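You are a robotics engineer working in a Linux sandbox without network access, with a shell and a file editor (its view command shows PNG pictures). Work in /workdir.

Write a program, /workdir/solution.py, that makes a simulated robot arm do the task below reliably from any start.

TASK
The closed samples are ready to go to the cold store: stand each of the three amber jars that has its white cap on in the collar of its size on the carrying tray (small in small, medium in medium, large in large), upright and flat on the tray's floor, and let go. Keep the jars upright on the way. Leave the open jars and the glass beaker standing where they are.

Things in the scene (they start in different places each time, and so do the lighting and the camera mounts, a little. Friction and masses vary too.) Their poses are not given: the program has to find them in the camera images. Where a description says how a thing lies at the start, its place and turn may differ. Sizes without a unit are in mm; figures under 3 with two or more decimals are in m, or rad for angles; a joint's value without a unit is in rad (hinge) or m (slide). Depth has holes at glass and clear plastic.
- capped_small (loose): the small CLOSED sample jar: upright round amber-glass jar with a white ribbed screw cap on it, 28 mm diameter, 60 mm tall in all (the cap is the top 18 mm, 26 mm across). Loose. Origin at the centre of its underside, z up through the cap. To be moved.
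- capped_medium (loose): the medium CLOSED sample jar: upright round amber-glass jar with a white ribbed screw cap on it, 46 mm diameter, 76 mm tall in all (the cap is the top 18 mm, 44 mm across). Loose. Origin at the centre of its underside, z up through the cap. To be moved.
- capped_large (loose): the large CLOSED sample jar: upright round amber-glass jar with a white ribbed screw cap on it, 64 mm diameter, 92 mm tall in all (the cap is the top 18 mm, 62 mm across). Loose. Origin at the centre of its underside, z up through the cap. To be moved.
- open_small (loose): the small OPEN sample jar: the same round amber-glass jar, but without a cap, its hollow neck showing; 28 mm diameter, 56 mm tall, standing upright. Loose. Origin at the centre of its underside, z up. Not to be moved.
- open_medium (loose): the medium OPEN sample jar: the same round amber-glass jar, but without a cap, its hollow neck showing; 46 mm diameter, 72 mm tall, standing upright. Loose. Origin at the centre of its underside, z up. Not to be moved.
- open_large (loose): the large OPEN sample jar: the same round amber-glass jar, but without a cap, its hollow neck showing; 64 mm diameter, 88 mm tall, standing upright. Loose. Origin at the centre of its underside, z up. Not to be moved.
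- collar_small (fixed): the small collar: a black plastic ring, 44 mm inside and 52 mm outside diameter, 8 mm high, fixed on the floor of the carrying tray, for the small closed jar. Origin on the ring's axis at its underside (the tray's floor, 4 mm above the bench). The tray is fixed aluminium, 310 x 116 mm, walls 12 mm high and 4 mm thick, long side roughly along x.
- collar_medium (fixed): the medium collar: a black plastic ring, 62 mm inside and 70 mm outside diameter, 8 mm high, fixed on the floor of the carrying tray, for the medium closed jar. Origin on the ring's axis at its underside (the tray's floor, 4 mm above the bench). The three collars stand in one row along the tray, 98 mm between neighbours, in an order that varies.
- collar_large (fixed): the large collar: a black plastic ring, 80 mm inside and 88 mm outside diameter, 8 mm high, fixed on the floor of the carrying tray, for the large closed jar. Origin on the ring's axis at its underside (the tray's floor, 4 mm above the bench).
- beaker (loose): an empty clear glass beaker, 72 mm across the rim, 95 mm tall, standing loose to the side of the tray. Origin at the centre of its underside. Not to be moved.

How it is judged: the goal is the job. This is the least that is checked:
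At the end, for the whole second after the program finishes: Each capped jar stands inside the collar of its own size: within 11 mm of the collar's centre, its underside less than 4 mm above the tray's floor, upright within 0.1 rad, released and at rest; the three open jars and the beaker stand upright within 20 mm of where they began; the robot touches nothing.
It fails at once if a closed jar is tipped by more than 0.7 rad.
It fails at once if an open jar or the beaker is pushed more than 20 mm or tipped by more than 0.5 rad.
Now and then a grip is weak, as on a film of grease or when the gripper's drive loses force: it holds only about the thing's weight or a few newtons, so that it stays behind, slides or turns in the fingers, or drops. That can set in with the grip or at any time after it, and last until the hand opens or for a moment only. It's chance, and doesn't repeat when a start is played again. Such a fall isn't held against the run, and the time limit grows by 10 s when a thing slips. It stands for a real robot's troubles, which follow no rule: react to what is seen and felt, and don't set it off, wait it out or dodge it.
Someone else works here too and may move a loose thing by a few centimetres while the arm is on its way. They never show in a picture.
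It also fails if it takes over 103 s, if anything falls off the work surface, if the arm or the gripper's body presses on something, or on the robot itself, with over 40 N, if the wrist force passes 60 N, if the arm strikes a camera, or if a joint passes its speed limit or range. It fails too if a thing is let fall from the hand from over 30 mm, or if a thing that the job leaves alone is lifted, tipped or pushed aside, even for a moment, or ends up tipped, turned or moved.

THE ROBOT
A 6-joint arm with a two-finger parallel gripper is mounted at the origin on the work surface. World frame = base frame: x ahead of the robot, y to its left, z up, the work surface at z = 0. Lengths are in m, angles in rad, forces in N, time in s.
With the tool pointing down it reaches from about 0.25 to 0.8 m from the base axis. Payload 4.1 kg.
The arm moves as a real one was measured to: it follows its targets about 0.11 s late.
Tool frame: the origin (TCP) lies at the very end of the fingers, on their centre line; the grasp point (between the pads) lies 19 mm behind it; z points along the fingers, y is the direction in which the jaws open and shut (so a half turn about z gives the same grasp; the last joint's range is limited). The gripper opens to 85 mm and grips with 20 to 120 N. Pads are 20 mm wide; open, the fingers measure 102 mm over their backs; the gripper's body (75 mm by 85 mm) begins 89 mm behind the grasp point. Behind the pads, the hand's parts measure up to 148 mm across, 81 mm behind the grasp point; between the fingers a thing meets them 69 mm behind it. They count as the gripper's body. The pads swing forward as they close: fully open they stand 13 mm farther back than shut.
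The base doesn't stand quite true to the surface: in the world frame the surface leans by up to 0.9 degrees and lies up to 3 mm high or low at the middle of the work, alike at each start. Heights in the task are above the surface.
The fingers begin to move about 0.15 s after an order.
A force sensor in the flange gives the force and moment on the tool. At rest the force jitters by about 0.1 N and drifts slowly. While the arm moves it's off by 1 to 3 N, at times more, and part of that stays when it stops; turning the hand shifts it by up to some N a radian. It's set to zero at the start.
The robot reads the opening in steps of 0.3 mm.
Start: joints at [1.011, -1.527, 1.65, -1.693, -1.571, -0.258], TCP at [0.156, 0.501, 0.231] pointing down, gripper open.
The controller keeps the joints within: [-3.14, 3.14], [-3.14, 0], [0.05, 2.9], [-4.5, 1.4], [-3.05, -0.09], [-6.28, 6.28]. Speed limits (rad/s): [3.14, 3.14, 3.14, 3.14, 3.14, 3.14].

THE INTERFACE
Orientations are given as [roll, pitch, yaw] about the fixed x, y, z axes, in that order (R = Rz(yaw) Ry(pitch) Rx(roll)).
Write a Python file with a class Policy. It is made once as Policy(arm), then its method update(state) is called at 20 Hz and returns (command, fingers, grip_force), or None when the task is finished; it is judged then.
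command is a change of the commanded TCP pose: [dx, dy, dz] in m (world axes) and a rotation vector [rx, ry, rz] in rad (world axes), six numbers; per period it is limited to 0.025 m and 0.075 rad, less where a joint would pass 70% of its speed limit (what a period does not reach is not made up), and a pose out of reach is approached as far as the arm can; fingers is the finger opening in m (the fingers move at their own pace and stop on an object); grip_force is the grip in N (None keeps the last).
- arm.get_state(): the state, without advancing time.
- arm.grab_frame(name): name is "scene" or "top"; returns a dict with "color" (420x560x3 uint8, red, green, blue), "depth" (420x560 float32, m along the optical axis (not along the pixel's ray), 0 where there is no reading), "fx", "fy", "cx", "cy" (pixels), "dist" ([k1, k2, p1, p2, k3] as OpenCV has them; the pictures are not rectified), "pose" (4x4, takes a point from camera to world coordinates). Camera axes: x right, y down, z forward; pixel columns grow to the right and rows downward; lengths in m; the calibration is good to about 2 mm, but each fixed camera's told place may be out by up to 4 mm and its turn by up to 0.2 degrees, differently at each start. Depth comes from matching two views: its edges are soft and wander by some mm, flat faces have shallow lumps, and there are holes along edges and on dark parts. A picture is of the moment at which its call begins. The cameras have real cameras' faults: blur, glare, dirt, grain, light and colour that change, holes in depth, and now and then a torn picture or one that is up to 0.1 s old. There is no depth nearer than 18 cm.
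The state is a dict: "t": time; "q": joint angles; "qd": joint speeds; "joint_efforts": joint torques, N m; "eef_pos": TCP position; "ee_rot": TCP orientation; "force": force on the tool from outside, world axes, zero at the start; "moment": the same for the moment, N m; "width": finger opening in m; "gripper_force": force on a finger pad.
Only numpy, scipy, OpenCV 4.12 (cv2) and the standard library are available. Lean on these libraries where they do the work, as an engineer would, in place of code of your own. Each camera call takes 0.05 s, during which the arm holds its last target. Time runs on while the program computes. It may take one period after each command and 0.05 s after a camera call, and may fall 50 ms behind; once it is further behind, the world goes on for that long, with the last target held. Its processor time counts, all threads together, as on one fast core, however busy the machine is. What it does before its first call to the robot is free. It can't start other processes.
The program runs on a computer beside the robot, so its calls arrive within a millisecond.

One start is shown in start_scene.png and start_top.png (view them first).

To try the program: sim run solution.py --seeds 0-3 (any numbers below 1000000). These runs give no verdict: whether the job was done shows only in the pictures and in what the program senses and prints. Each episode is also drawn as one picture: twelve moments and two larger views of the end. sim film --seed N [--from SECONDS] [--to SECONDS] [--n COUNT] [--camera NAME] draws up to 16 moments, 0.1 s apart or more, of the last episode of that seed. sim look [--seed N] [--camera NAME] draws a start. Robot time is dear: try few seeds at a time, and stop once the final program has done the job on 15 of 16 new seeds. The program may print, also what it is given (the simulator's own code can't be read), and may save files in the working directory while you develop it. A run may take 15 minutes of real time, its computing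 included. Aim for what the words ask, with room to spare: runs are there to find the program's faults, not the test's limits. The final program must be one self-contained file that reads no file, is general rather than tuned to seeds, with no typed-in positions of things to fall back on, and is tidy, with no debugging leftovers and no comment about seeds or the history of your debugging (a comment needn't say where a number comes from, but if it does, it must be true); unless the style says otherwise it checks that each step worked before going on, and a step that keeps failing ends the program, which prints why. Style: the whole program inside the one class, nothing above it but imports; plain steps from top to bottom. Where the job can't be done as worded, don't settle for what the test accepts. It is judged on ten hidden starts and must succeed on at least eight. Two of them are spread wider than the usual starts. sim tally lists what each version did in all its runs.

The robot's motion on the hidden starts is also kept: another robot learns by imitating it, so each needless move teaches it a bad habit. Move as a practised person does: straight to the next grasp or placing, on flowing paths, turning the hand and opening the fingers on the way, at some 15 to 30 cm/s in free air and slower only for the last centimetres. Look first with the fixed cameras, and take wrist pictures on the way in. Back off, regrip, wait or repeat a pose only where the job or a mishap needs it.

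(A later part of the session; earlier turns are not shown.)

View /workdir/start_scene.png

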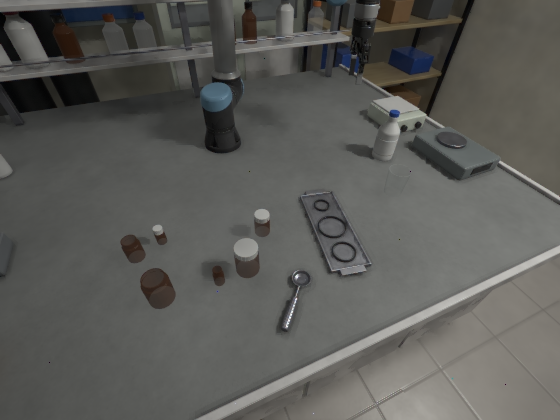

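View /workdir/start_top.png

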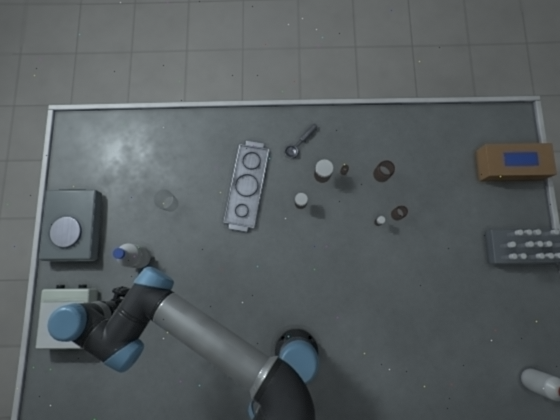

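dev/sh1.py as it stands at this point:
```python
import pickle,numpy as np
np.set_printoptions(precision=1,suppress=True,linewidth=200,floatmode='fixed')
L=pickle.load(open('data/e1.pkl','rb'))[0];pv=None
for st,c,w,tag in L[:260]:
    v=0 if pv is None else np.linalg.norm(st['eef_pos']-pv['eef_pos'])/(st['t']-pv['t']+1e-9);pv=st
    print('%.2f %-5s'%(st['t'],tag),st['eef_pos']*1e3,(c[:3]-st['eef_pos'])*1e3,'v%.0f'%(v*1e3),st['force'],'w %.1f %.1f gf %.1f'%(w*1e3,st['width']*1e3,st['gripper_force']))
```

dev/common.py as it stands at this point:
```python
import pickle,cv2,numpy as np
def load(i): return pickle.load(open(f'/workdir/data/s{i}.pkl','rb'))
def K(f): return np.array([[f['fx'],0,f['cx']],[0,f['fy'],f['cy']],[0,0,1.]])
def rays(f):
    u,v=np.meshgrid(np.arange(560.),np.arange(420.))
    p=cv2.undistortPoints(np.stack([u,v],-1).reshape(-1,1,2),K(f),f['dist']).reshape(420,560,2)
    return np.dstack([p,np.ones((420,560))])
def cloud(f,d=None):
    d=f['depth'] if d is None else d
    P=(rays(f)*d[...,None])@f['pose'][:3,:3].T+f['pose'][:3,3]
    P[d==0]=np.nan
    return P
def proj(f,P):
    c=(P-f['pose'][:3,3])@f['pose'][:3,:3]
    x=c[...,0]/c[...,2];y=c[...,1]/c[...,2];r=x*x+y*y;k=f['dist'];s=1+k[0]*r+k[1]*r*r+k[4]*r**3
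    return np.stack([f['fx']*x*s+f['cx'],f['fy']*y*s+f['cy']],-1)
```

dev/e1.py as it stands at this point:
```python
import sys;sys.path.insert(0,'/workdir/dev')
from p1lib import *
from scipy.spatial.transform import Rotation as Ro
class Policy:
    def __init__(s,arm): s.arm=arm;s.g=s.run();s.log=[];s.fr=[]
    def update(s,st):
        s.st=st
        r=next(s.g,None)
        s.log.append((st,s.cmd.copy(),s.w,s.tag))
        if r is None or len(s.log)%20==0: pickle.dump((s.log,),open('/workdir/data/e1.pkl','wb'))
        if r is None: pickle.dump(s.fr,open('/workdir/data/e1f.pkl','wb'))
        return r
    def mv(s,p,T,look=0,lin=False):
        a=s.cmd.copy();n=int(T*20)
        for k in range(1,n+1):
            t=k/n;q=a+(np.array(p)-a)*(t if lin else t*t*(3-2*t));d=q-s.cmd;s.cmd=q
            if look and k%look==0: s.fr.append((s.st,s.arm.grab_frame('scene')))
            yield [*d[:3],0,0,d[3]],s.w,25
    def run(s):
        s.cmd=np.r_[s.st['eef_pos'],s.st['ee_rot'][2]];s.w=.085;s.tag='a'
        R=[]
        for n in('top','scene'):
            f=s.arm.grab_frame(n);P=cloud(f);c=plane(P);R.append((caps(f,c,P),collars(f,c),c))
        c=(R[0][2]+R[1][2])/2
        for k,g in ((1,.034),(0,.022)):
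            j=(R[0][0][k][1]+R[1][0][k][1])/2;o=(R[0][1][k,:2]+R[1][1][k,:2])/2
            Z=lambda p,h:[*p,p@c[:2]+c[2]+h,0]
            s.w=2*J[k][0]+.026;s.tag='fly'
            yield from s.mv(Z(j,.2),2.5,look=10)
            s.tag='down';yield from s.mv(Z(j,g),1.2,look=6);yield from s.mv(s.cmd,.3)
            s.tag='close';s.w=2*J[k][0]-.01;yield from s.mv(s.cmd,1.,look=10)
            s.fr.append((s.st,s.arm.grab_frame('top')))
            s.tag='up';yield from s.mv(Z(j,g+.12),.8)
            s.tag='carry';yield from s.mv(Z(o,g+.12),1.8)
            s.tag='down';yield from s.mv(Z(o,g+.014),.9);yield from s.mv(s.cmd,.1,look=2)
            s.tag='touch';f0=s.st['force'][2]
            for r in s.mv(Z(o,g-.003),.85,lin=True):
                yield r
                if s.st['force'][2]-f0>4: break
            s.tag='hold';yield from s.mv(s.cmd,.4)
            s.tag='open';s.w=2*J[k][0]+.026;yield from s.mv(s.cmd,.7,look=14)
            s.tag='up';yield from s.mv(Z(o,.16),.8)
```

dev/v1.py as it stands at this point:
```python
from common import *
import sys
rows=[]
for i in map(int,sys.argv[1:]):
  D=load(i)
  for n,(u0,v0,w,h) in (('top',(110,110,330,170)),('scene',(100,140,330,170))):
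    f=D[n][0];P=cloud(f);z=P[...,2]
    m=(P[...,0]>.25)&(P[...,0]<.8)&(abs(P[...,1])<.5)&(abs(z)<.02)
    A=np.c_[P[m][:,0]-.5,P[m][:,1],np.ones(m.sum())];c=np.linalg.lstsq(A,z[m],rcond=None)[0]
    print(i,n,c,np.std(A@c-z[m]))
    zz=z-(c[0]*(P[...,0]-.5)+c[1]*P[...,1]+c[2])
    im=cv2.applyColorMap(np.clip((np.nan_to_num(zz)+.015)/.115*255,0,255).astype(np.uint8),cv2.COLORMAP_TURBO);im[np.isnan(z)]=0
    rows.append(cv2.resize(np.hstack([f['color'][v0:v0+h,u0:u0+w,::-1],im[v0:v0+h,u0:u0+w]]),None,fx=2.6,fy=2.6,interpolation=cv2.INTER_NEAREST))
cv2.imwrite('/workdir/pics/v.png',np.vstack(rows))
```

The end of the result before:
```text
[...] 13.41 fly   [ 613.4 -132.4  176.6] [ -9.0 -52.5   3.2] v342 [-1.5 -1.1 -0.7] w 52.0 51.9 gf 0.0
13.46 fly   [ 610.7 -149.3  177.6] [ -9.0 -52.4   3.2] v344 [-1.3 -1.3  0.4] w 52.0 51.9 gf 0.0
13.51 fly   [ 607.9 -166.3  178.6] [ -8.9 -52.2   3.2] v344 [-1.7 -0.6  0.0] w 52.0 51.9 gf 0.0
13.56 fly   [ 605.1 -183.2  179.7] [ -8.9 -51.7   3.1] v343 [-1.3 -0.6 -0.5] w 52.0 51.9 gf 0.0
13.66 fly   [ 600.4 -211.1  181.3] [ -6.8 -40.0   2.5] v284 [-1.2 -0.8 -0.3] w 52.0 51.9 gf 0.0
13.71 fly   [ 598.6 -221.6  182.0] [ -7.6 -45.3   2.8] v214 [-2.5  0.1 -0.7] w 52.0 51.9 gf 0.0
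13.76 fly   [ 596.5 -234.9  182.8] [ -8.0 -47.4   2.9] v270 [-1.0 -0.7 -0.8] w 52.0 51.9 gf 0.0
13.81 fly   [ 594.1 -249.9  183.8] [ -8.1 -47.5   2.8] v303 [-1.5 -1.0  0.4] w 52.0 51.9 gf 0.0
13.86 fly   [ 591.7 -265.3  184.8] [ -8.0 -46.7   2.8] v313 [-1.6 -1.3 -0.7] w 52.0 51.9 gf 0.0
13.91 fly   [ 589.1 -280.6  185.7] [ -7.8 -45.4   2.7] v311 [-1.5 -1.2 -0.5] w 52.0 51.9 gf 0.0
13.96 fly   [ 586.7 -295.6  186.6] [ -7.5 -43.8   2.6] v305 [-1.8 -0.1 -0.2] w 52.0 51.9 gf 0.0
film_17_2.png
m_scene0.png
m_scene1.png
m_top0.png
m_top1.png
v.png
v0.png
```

```bash
cd /workdir; sed -i 's/L\[:260\]/L[262:345]+L[400:425]/' dev/sh1.py; python3 dev/sh1.py
```

View /workdir/pics/film_17_2.png

```text
14.11 fly   [ 579.7 -337.6  189.1] [ -6.4 -37.8   2.3] v0 [-0.7 -1.5  0.1] w 52.0 51.9 gf 0.0
14.21 fly   [ 576.0 -358.7  190.3] [ -4.5 -27.2   1.8] v215 [-2.1 -0.5 -0.6] w 52.0 51.9 gf 0.0
14.26 fly   [ 574.8 -366.2  190.8] [ -4.9 -29.3   1.9] v151 [-1.5  0.3 -0.4] w 52.0 51.9 gf 0.0
14.31 fly   [ 573.4 -375.2  191.4] [ -4.9 -29.0   1.8] v183 [-0.5  0.5 -0.6] w 52.0 51.9 gf 0.0
14.36 fly   [ 571.9 -384.8  192.1] [ -4.6 -27.1   1.6] v195 [-1.5 -1.5  0.0] w 52.0 51.9 gf 0.0
14.41 fly   [ 570.4 -394.1  192.6] [ -4.1 -24.4   1.5] v189 [-1.0 -1.3 -0.2] w 52.0 51.9 gf 0.0
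14.46 fly   [ 568.9 -402.7  193.1] [ -3.6 -21.3   1.3] v175 [-1.2 -1.0 -0.8] w 52.0 51.9 gf 0.0
14.51 fly   [ 567.6 -410.5  193.6] [ -3.0 -18.0   1.1] v157 [-1.7 -1.5 -0.4] w 52.0 51.9 gf 0.0
14.56 fly   [ 566.5 -417.2  194.0] [ -2.4 -14.6   0.9] v136 [-1.8 -0.5 -0.0] w 52.0 51.9 gf 0.0
14.61 fly   [ 565.5 -422.8  194.4] [ -1.8 -10.9   0.6] v115 [-1.1 -1.2 -0.1] w 52.0 51.9 gf 0.0
14.66 fly   [ 564.8 -427.3  194.6] [-1.1 -7.0  0.5] v92 [-1.2 -0.7  0.3] w 52.0 51.9 gf 0.0
14.76 down  [ 563.9 -432.5  194.8] [-0.2 -1.9 -0.7] v53 [-1.9 -0.8 -0.5] w 52.0 51.9 gf 0.0
14.81 down  [ 563.7 -433.5  194.9] [-0.1 -0.9 -3.3] v20 [-2.2 -0.9 -0.3] w 52.0 51.9 gf 0.0
14.86 down  [ 563.7 -434.1  194.6] [-0.0 -0.3 -7.2] v13 [-2.2 -0.8  0.5] w 52.0 51.9 gf 0.0
14.91 down  [ 563.7 -434.3  193.4] [ -0.1  -0.0 -11.6] v24 [-1.9 -0.8  0.6] w 52.0 51.9 gf 0.0
14.96 down  [ 563.7 -434.5  190.9] [ -0.1   0.1 -15.8] v50 [-2.0 -1.0  1.2] w 52.0 51.9 gf 0.0
15.01 down  [ 563.8 -434.5  187.0] [ -0.1   0.1 -19.8] v78 [-2.2 -1.1  1.5] w 52.0 51.9 gf 0.0
15.11 down  [ 563.6 -434.3  177.6] [  0.1  -0.1 -19.1] v95 [-2.9 -1.2  0.3] w 52.0 51.9 gf 0.0
15.16 down  [ 563.7 -434.5  173.3] [ -0.1   0.1 -24.4] v86 [-2.1 -0.4  1.5] w 52.0 51.9 gf 0.0
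15.21 down  [ 563.8 -434.6  166.9] [ -0.2   0.2 -28.2] v128 [-1.2 -0.2  0.6] w 52.0 51.9 gf 0.0
15.26 down  [ 563.8 -434.6  158.7] [ -0.2   0.2 -30.6] v163 [-2.3 -1.0  0.2] w 52.0 51.9 gf 0.0
15.31 down  [ 563.8 -434.6  149.4] [ -0.2   0.2 -32.3] v186 [-1.6 -0.7  1.2] w 52.0 51.9 gf 0.0
15.36 down  [ 563.8 -434.6  139.5] [ -0.2   0.2 -33.4] v200 [-2.3 -0.1  1.0] w 52.0 51.9 gf 0.0
15.46 down  [ 563.4 -434.2  121.5] [  0.2  -0.2 -26.6] v179 [-2.4 -0.9  0.4] w 52.0 51.9 gf 0.0
15.51 down  [ 563.7 -434.5  114.9] [ -0.1   0.1 -30.9] v132 [-2.3 -0.3  2.0] w 52.0 51.9 gf 0.0
15.56 down  [ 563.9 -434.6  106.1] [ -0.3   0.3 -32.7] v176 [-2.3 -1.5  1.0] w 52.0 51.9 gf 0.0
15.61 down  [ 563.8 -434.6   95.7] [ -0.2   0.2 -32.5] v207 [-1.5 -1.2  0.5] w 52.0 51.9 gf 0.0
15.66 down  [ 563.8 -434.5   85.1] [ -0.2   0.2 -31.5] v212 [-1.0 -0.9  0.3] w 52.0 51.9 gf 0.0
15.71 down  [ 563.7 -434.5   74.6] [ -0.1   0.1 -29.8] v210 [-1.6 -1.3  0.4] w 52.0 51.9 gf 0.0
15.81 down  [ 563.4 -434.1   57.7] [  0.2  -0.2 -20.7] v169 [-1.7 -0.2 -0.8] w 52.0 51.9 gf 0.0
15.86 down  [ 563.6 -434.4   52.1] [ -0.0   0.0 -21.8] v113 [-1.5 -1.3  1.9] w 52.0 51.9 gf 0.0
15.91 down  [ 563.8 -434.5   45.3] [ -0.1   0.1 -20.6] v136 [-1.5 -0.4  0.6] w 52.0 51.9 gf 0.0
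15.96 down  [ 563.7 -434.4   38.1] [ -0.1   0.1 -17.5] v144 [-0.6 -1.1  1.1] w 52.0 51.9 gf 0.0
16.01 down  [ 563.6 -434.4   31.5] [  0.0  -0.0 -13.5] v132 [-1.9 -1.9  0.2] w 52.0 51.9 gf 0.0
16.06 down  [ 563.5 -434.3   25.9] [ 0.1 -0.1 -8.9] v111 [-1.6 -0.9 -0.1] w 52.0 51.9 gf 0.0
16.16 down  [ 563.5 -434.2   19.3] [ 0.2 -0.2 -2.3] v66 [-1.5 -1.4 -0.4] w 52.0 51.9 gf 0.0
16.21 down  [ 563.5 -434.3   18.1] [ 0.1 -0.1 -1.0] v25 [-0.7 -1.4  0.1] w 52.0 51.9 gf 0.0
16.26 down  [ 563.5 -434.3   17.4] [ 0.1 -0.1 -0.4] v13 [-1.1 -1.6 -0.4] w 52.0 51.9 gf 0.0
16.31 down  [ 563.6 -434.3   17.1] [ 0.0 -0.1 -0.1] v5 [-1.1 -1.4  0.3] w 52.0 51.9 gf 0.0
16.36 down  [ 563.6 -434.3   17.1] [ 0.0 -0.0 -0.0] v2 [-1.1 -1.4 -0.1] w 52.0 51.9 gf 0.0
16.41 down  [ 563.6 -434.4   17.0] [ 0.0 -0.0  0.0] v1 [-1.1 -1.4 -0.0] w 52.0 51.9 gf 0.0
16.46 close [ 563.6 -434.4   17.1] [ 0.0 -0.0 -0.0] v0 [-1.3 -1.2 -0.2] w 16.0 51.9 gf 0.0
16.51 close [ 563.6 -434.4   17.1] [ 0.0 -0.0 -0.0] v0 [-1.0 -1.4  0.1] w 16.0 51.9 gf 0.0
16.56 close [ 563.6 -434.4   17.1] [-0.0 -0.0 -0.0] v0 [-1.0 -1.3  0.1] w 16.0 51.9 gf 0.0
16.61 close [ 563.6 -434.4   17.1] [-0.0 -0.0 -0.0] v0 [-1.1 -1.1 -0.2] w 16.0 51.9 gf 0.0
16.66 close [ 563.6 -434.4   17.1] [-0.0  0.0 -0.0] v0 [-0.6 -1.4  0.0] w 16.0 46.0 gf 0.0
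16.71 close [ 563.6 -434.4   17.1] [-0.0  0.0 -0.0] v0 [-0.9 -1.6 -0.0] w 16.0 38.6 gf 0.1
16.76 close [ 563.6 -434.4   17.1] [ 0.0  0.0 -0.0] v0 [-1.1 -1.7 -0.2] w 16.0 31.1 gf 0.0
16.81 close [ 563.6 -434.4   17.1] [ 0.0  0.0 -0.0] v0 [-0.8 -1.9 -0.1] w 16.0 23.6 gf 0.1
16.86 close [ 563.8 -434.5   17.3] [-0.1  0.1 -0.3] v6 [-1.4 -1.7  1.1] w 16.0 20.3 gf 22.4
16.91 close [ 563.7 -434.5   17.3] [-0.1  0.1 -0.2] v1 [-0.9 -1.6  1.9] w 16.0 20.3 gf 22.4
17.01 close [ 563.7 -434.5   17.3] [-0.1  0.1 -0.2] v0 [-1.2 -1.5  1.8] w 16.0 20.3 gf 22.4
17.06 close [ 563.7 -434.5   17.3] [-0.1  0.1 -0.2] v0 [-1.0 -1.8  1.7] w 16.0 20.3 gf 22.4
17.11 close [ 563.7 -434.5   17.3] [-0.1  0.1 -0.2] v0 [-1.2 -1.7  1.6] w 16.0 20.3 gf 22.4
17.16 close [ 563.7 -434.5   17.3] [-0.1  0.1 -0.2] v0 [-1.1 -1.7  1.7] w 16.0 20.3 gf 22.4
17.21 close [ 563.7 -434.5   17.3] [-0.1  0.1 -0.2] v0 [-1.2 -1.6  1.7] w 16.0 20.3 gf 22.4
17.26 close [ 563.7 -434.5   17.3] [-0.1  0.1 -0.2] v0 [-1.2 -1.5  1.9] w 16.0 20.3 gf 22.4
17.31 close [ 563.7 -434.5   17.3] [-0.1  0.1 -0.2] v0 [-1.1 -1.6  1.7] w 16.0 20.3 gf 22.4
17.36 close [ 563.7 -434.5   17.3] [-0.1  0.1 -0.2] v0 [-1.3 -1.6  2.0] w 16.0 20.3 gf 22.4
17.41 close [ 563.7 -434.5   17.3] [-0.1  0.1 -0.2] v0 [-1.3 -1.4  1.6] w 16.0 20.3 gf 22.4
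17.46 close [ 563.7 -434.5   17.3] [-0.1  0.1 -0.2] v0 [-1.1 -1.7  1.7] w 16.0 20.3 gf 22.4
17.56 up    [ 563.7 -434.5   17.3] [-0.1  0.1  1.1] v0 [-1.1 -1.6  1.9] w 16.0 20.3 gf 22.4
17.66 up    [ 563.7 -434.5   17.3] [-0.1  0.1  4.9] v0 [-1.1 -1.9  0.8] w 16.0 20.3 gf 22.3
17.71 up    [ 563.6 -434.3   17.6] [ 0.0 -0.0 10.5] v8 [-1.1 -2.0 -1.4] w 16.0 20.3 gf 22.3
17.76 up    [ 563.5 -434.2   19.3] [ 0.2 -0.2 16.5] v33 [-1.6 -1.2 -1.6] w 16.0 20.3 gf 22.3
17.81 up    [ 563.4 -434.1   22.9] [ 0.2 -0.2 22.0] v72 [-1.8 -0.8 -1.9] w 16.0 20.3 gf 22.3
17.86 up    [ 563.4 -434.2   28.4] [ 0.2 -0.2 26.6] v111 [-2.7 -1.0 -1.6] w 16.0 20.3 gf 22.3
17.91 up    [ 563.4 -434.2   35.7] [ 0.2 -0.2 30.1] v146 [-1.9 -1.8 -1.2] w 16.0 20.3 gf 22.3
17.96 up    [ 563.5 -434.3   44.5] [ 0.1 -0.1 32.6] v175 [-1.7 -1.2 -1.2] w 16.0 20.3 gf 22.3
18.01 up    [ 563.6 -434.3   54.3] [ 0.1 -0.1 33.9] v197 [-1.7 -1.9 -1.0] w 16.0 20.3 gf 22.3
18.06 up    [ 563.6 -434.4   64.9] [ 0.0  0.0 34.2] v212 [-1.6 -1.3 -0.4] w 16.0 20.3 gf 22.3
18.11 up    [ 563.7 -434.4   75.9] [-0.1  0.1 33.3] v220 [-1.5 -0.5 -0.7] w 16.0 20.3 gf 22.3
18.16 up    [ 563.7 -434.5   86.9] [-0.1  0.1 31.4] v220 [-0.7 -1.6 -0.7] w 16.0 20.3 gf 22.3
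18.21 up    [ 563.8 -434.5   97.6] [-0.1  0.1 28.4] v214 [-1.2 -1.6 -0.6] w 16.0 20.3 gf 22.3
18.26 up    [ 563.8 -434.5  107.6] [-0.2  0.2 24.3] v201 [-0.9 -0.5  0.1] w 16.0 20.3 gf 22.3
18.31 up    [ 563.8 -434.6  116.6] [-0.2  0.2 19.1] v180 [-1.8 -0.5 -0.0] w 16.0 20.3 gf 22.3
18.36 up    [ 563.8 -434.6  124.3] [-0.2  0.2 12.8] v153 [-1.9 -0.9  0.5] w 16.0 20.3 gf 22.3
18.41 carry [ 563.8 -434.6  130.2] [-0.2  1.5  6.9] v118 [-1.8 -0.9 -0.1] w 16.0 20.3 gf 22.3
18.46 carry [ 563.9 -434.5  134.1] [-0.2  5.4  3.0] v78 [-1.4 -1.2  0.4] w 16.0 20.3 gf 22.3
18.51 carry [ 563.8 -433.9  136.0] [-0.2 11.2  1.2] v40 [-1.2 -1.6 -0.9] w 16.0 20.3 gf 22.3
18.56 carry [ 563.6 -432.0  136.6] [-0.1 17.9  0.6] v41 [-1.7 -2.0 -0.9] w 16.0 20.3 gf 22.3
18.61 carry [ 563.5 -428.1  136.8] [-0.0 24.7  0.5] v79 [-1.9 -2.8 -0.8] w 16.0 20.3 gf 22.3
18.66 carry [ 563.5 -421.9  136.9] [ 0.0 31.3  0.5] v123 [-0.9 -3.2 -0.0] w 16.0 20.3 gf 22.3
21.51 touch [561.8 156.2  33.5] [ 0.0 -0.0 -3.0] v206 [-1.6 -1.1  0.0] w 16.0 20.3 gf 22.3
21.56 hold  [562.1 156.2  32.8] [-0.3 -0.0 -2.4] v14 [-4.0 -1.5 13.7] w 16.0 20.3 gf 23.9
21.61 hold  [562.7 156.2  32.6] [-0.8 -0.0 -2.2] v12 [-5.3 -1.8 21.2] w 16.0 20.3 gf 24.8
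21.66 hold  [563.0 156.2  32.5] [-1.2 -0.1 -2.1] v8 [-5.5 -1.9 24.6] w 16.0 20.3 gf 25.1
21.71 hold  [563.2 156.2  32.4] [-1.4 -0.1 -2.0] v3 [-5.5 -1.7 25.1] w 16.0 20.3 gf 25.1
21.76 hold  [563.2 156.2  32.4] [-1.4 -0.1 -2.0] v1 [-5.9 -1.6 25.3] w 16.0 20.3 gf 25.2
21.81 hold  [563.2 156.2  32.4] [-1.4 -0.1 -2.0] v0 [-6.2 -1.6 25.2] w 16.0 20.3 gf 25.3
21.86 hold  [563.2 156.2  32.4] [-1.4 -0.1 -2.0] v0 [-6.1 -1.8 25.5] w 16.0 20.3 gf 25.3
21.91 hold  [563.2 156.2  32.4] [-1.4 -0.1 -2.0] v0 [-6.2 -2.0 25.0] w 16.0 20.3 gf 25.3
21.96 open  [563.2 156.2  32.4] [-1.4 -0.1 -2.0] v0 [-6.1 -2.0 25.3] w 52.0 20.3 gf 25.3
22.01 open  [563.2 156.2  32.5] [-1.4 -0.1 -2.0] v0 [-6.0 -2.1 25.3] w 52.0 20.3 gf 25.3
22.06 open  [563.2 156.2  32.5] [-1.4 -0.1 -2.0] v0 [-6.0 -2.0 25.0] w 52.0 20.3 gf 25.3
22.11 open  [563.2 156.2  32.4] [-1.4 -0.1 -2.0] v0 [-6.3 -1.9 25.2] w 52.0 20.3 gf 25.3
22.16 open  [562.6 156.2  31.7] [-0.8 -0.1 -1.3] v19 [-2.9 -1.6  0.1] w 52.0 26.5 gf 0.0
22.21 open  [561.9 156.2  30.8] [-0.1 -0.0 -0.4] v22 [-1.7 -0.5  0.5] w 52.0 33.9 gf 0.0
22.26 open  [561.8 156.2  30.5] [-0.0 -0.0 -0.1] v6 [-1.5 -1.0  0.5] w 52.0 41.4 gf 0.0
22.31 open  [561.8 156.2  30.5] [-0.0 -0.0 -0.0] v1 [-1.3 -0.6  0.7] w 52.0 48.8 gf 0.0
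22.36 open  [561.8 156.2  30.4] [-0.0 -0.0 -0.0] v1 [-1.5 -0.9  0.5] w 52.0 51.9 gf 0.0
22.41 open  [561.8 156.2  30.4] [-0.0 -0.0 -0.0] v0 [-1.5 -1.2  0.5] w 52.0 51.9 gf 0.0
22.46 open  [561.8 156.2  30.4] [ 0.0 -0.0 -0.0] v0 [-1.6 -1.0  0.7] w 52.0 51.9 gf 0.0
22.51 open  [561.8 156.2  30.4] [ 0.0 -0.0 -0.0] v0 [-1.6 -1.0  0.7] w 52.0 51.9 gf 0.0
22.56 open  [561.8 156.2  30.4] [-0.0 -0.0 -0.0] v0 [-1.5 -1.0  0.5] w 52.0 51.9 gf 0.0
22.61 open  [561.8 156.2  30.4] [-0.0 -0.0 -0.0] v0 [-1.7 -0.9  0.5] w 52.0 51.9 gf 0.0
22.71 up    [561.8 156.2  30.4] [-0.0 -0.0  1.5] v0 [-1.6 -1.0  0.6] w 52.0 51.9 gf 0.0
22.76 up    [561.8 156.2  30.4] [ 0.0 -0.0  5.5] v1 [-1.6 -1.2  0.3] w 52.0 51.9 gf 0.0
```

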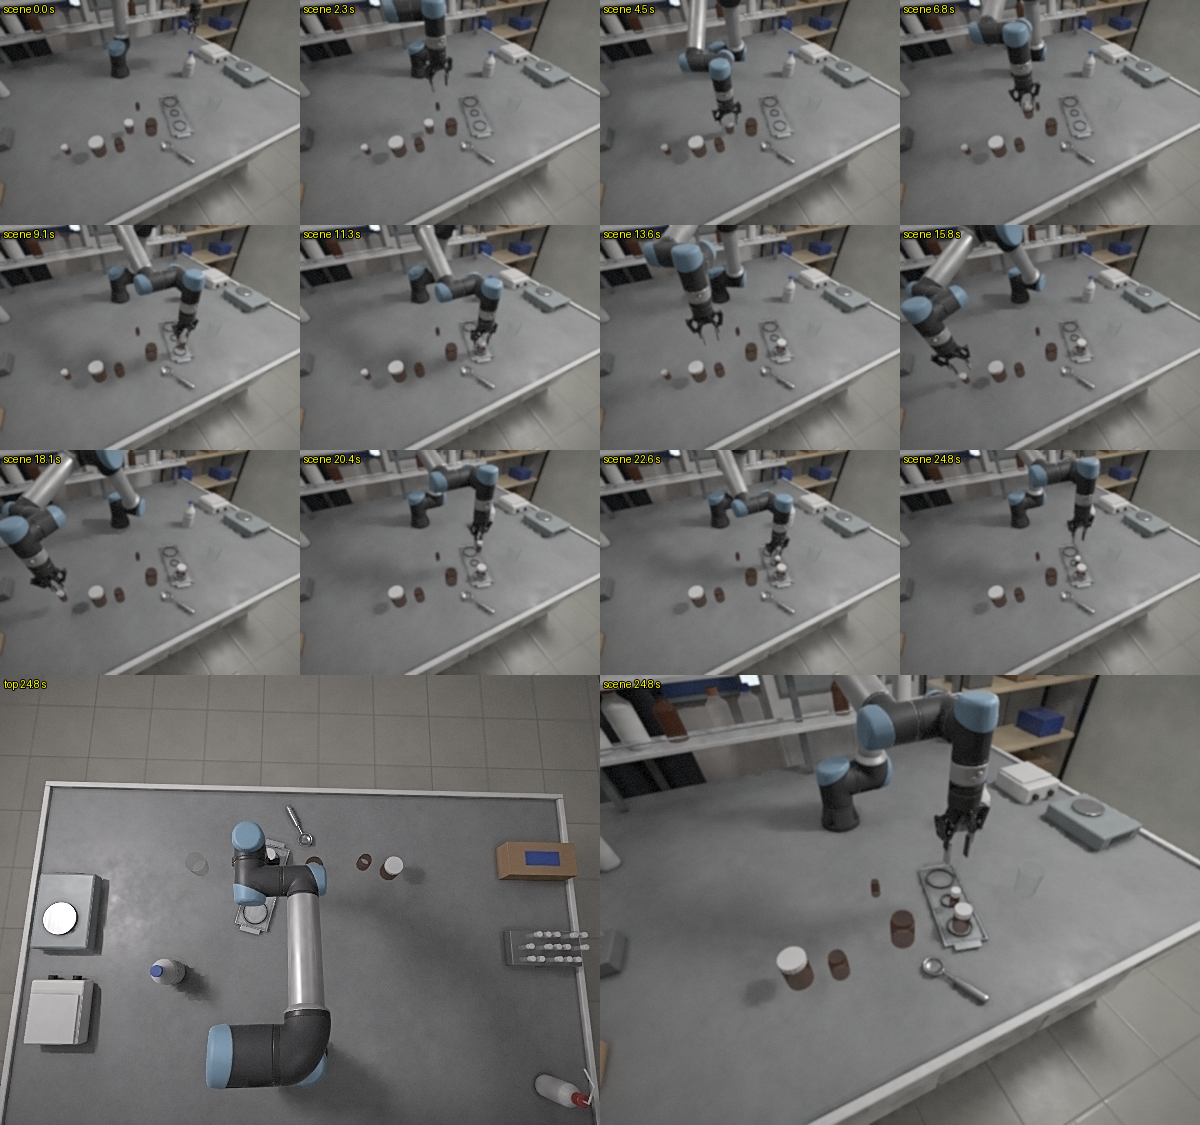

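```bash
cd /workdir; cat > dev/v2.py <<'E'
from common import *
F=pickle.load(open('/workdir/data/e1f.pkl','rb'));T=[]
for st,f in F:
    if st['eef_pos'][2]>.199: continue
    p=st['eef_pos'].copy();p[2]=.06
    u,v=proj(f,p).astype(int);z=cloud(f)[...,2]
    im=cv2.applyColorMap(np.clip((np.nan_to_num(z)+.015)/.15*255,0,255).astype(np.uint8),cv2.COLORMAP_TURBO);im[np.isnan(z)]=0
    t=cv2.resize(np.hstack([a[v-35:v+35,u-35:u+35] for a in(f['color'][...,::-1],im)]),None,fx=3,fy=3,interpolation=cv2.INTER_NEAREST)
    cv2.putText(t,'%.2f z%.0f'%(st['t'],st['eef_pos'][2]*1e3),(2,14),0,.5,(0,255,255));T.append(t)
T+=[T[0]*0]*(-len(T)%4)
cv2.imwrite('/workdir/pics/v.png',np.vstack([np.hstack(T[i:i+4]) for i in range(0,len(T),4)]))
E
python3 dev/v2.py
```

View /workdir/pics/v.png

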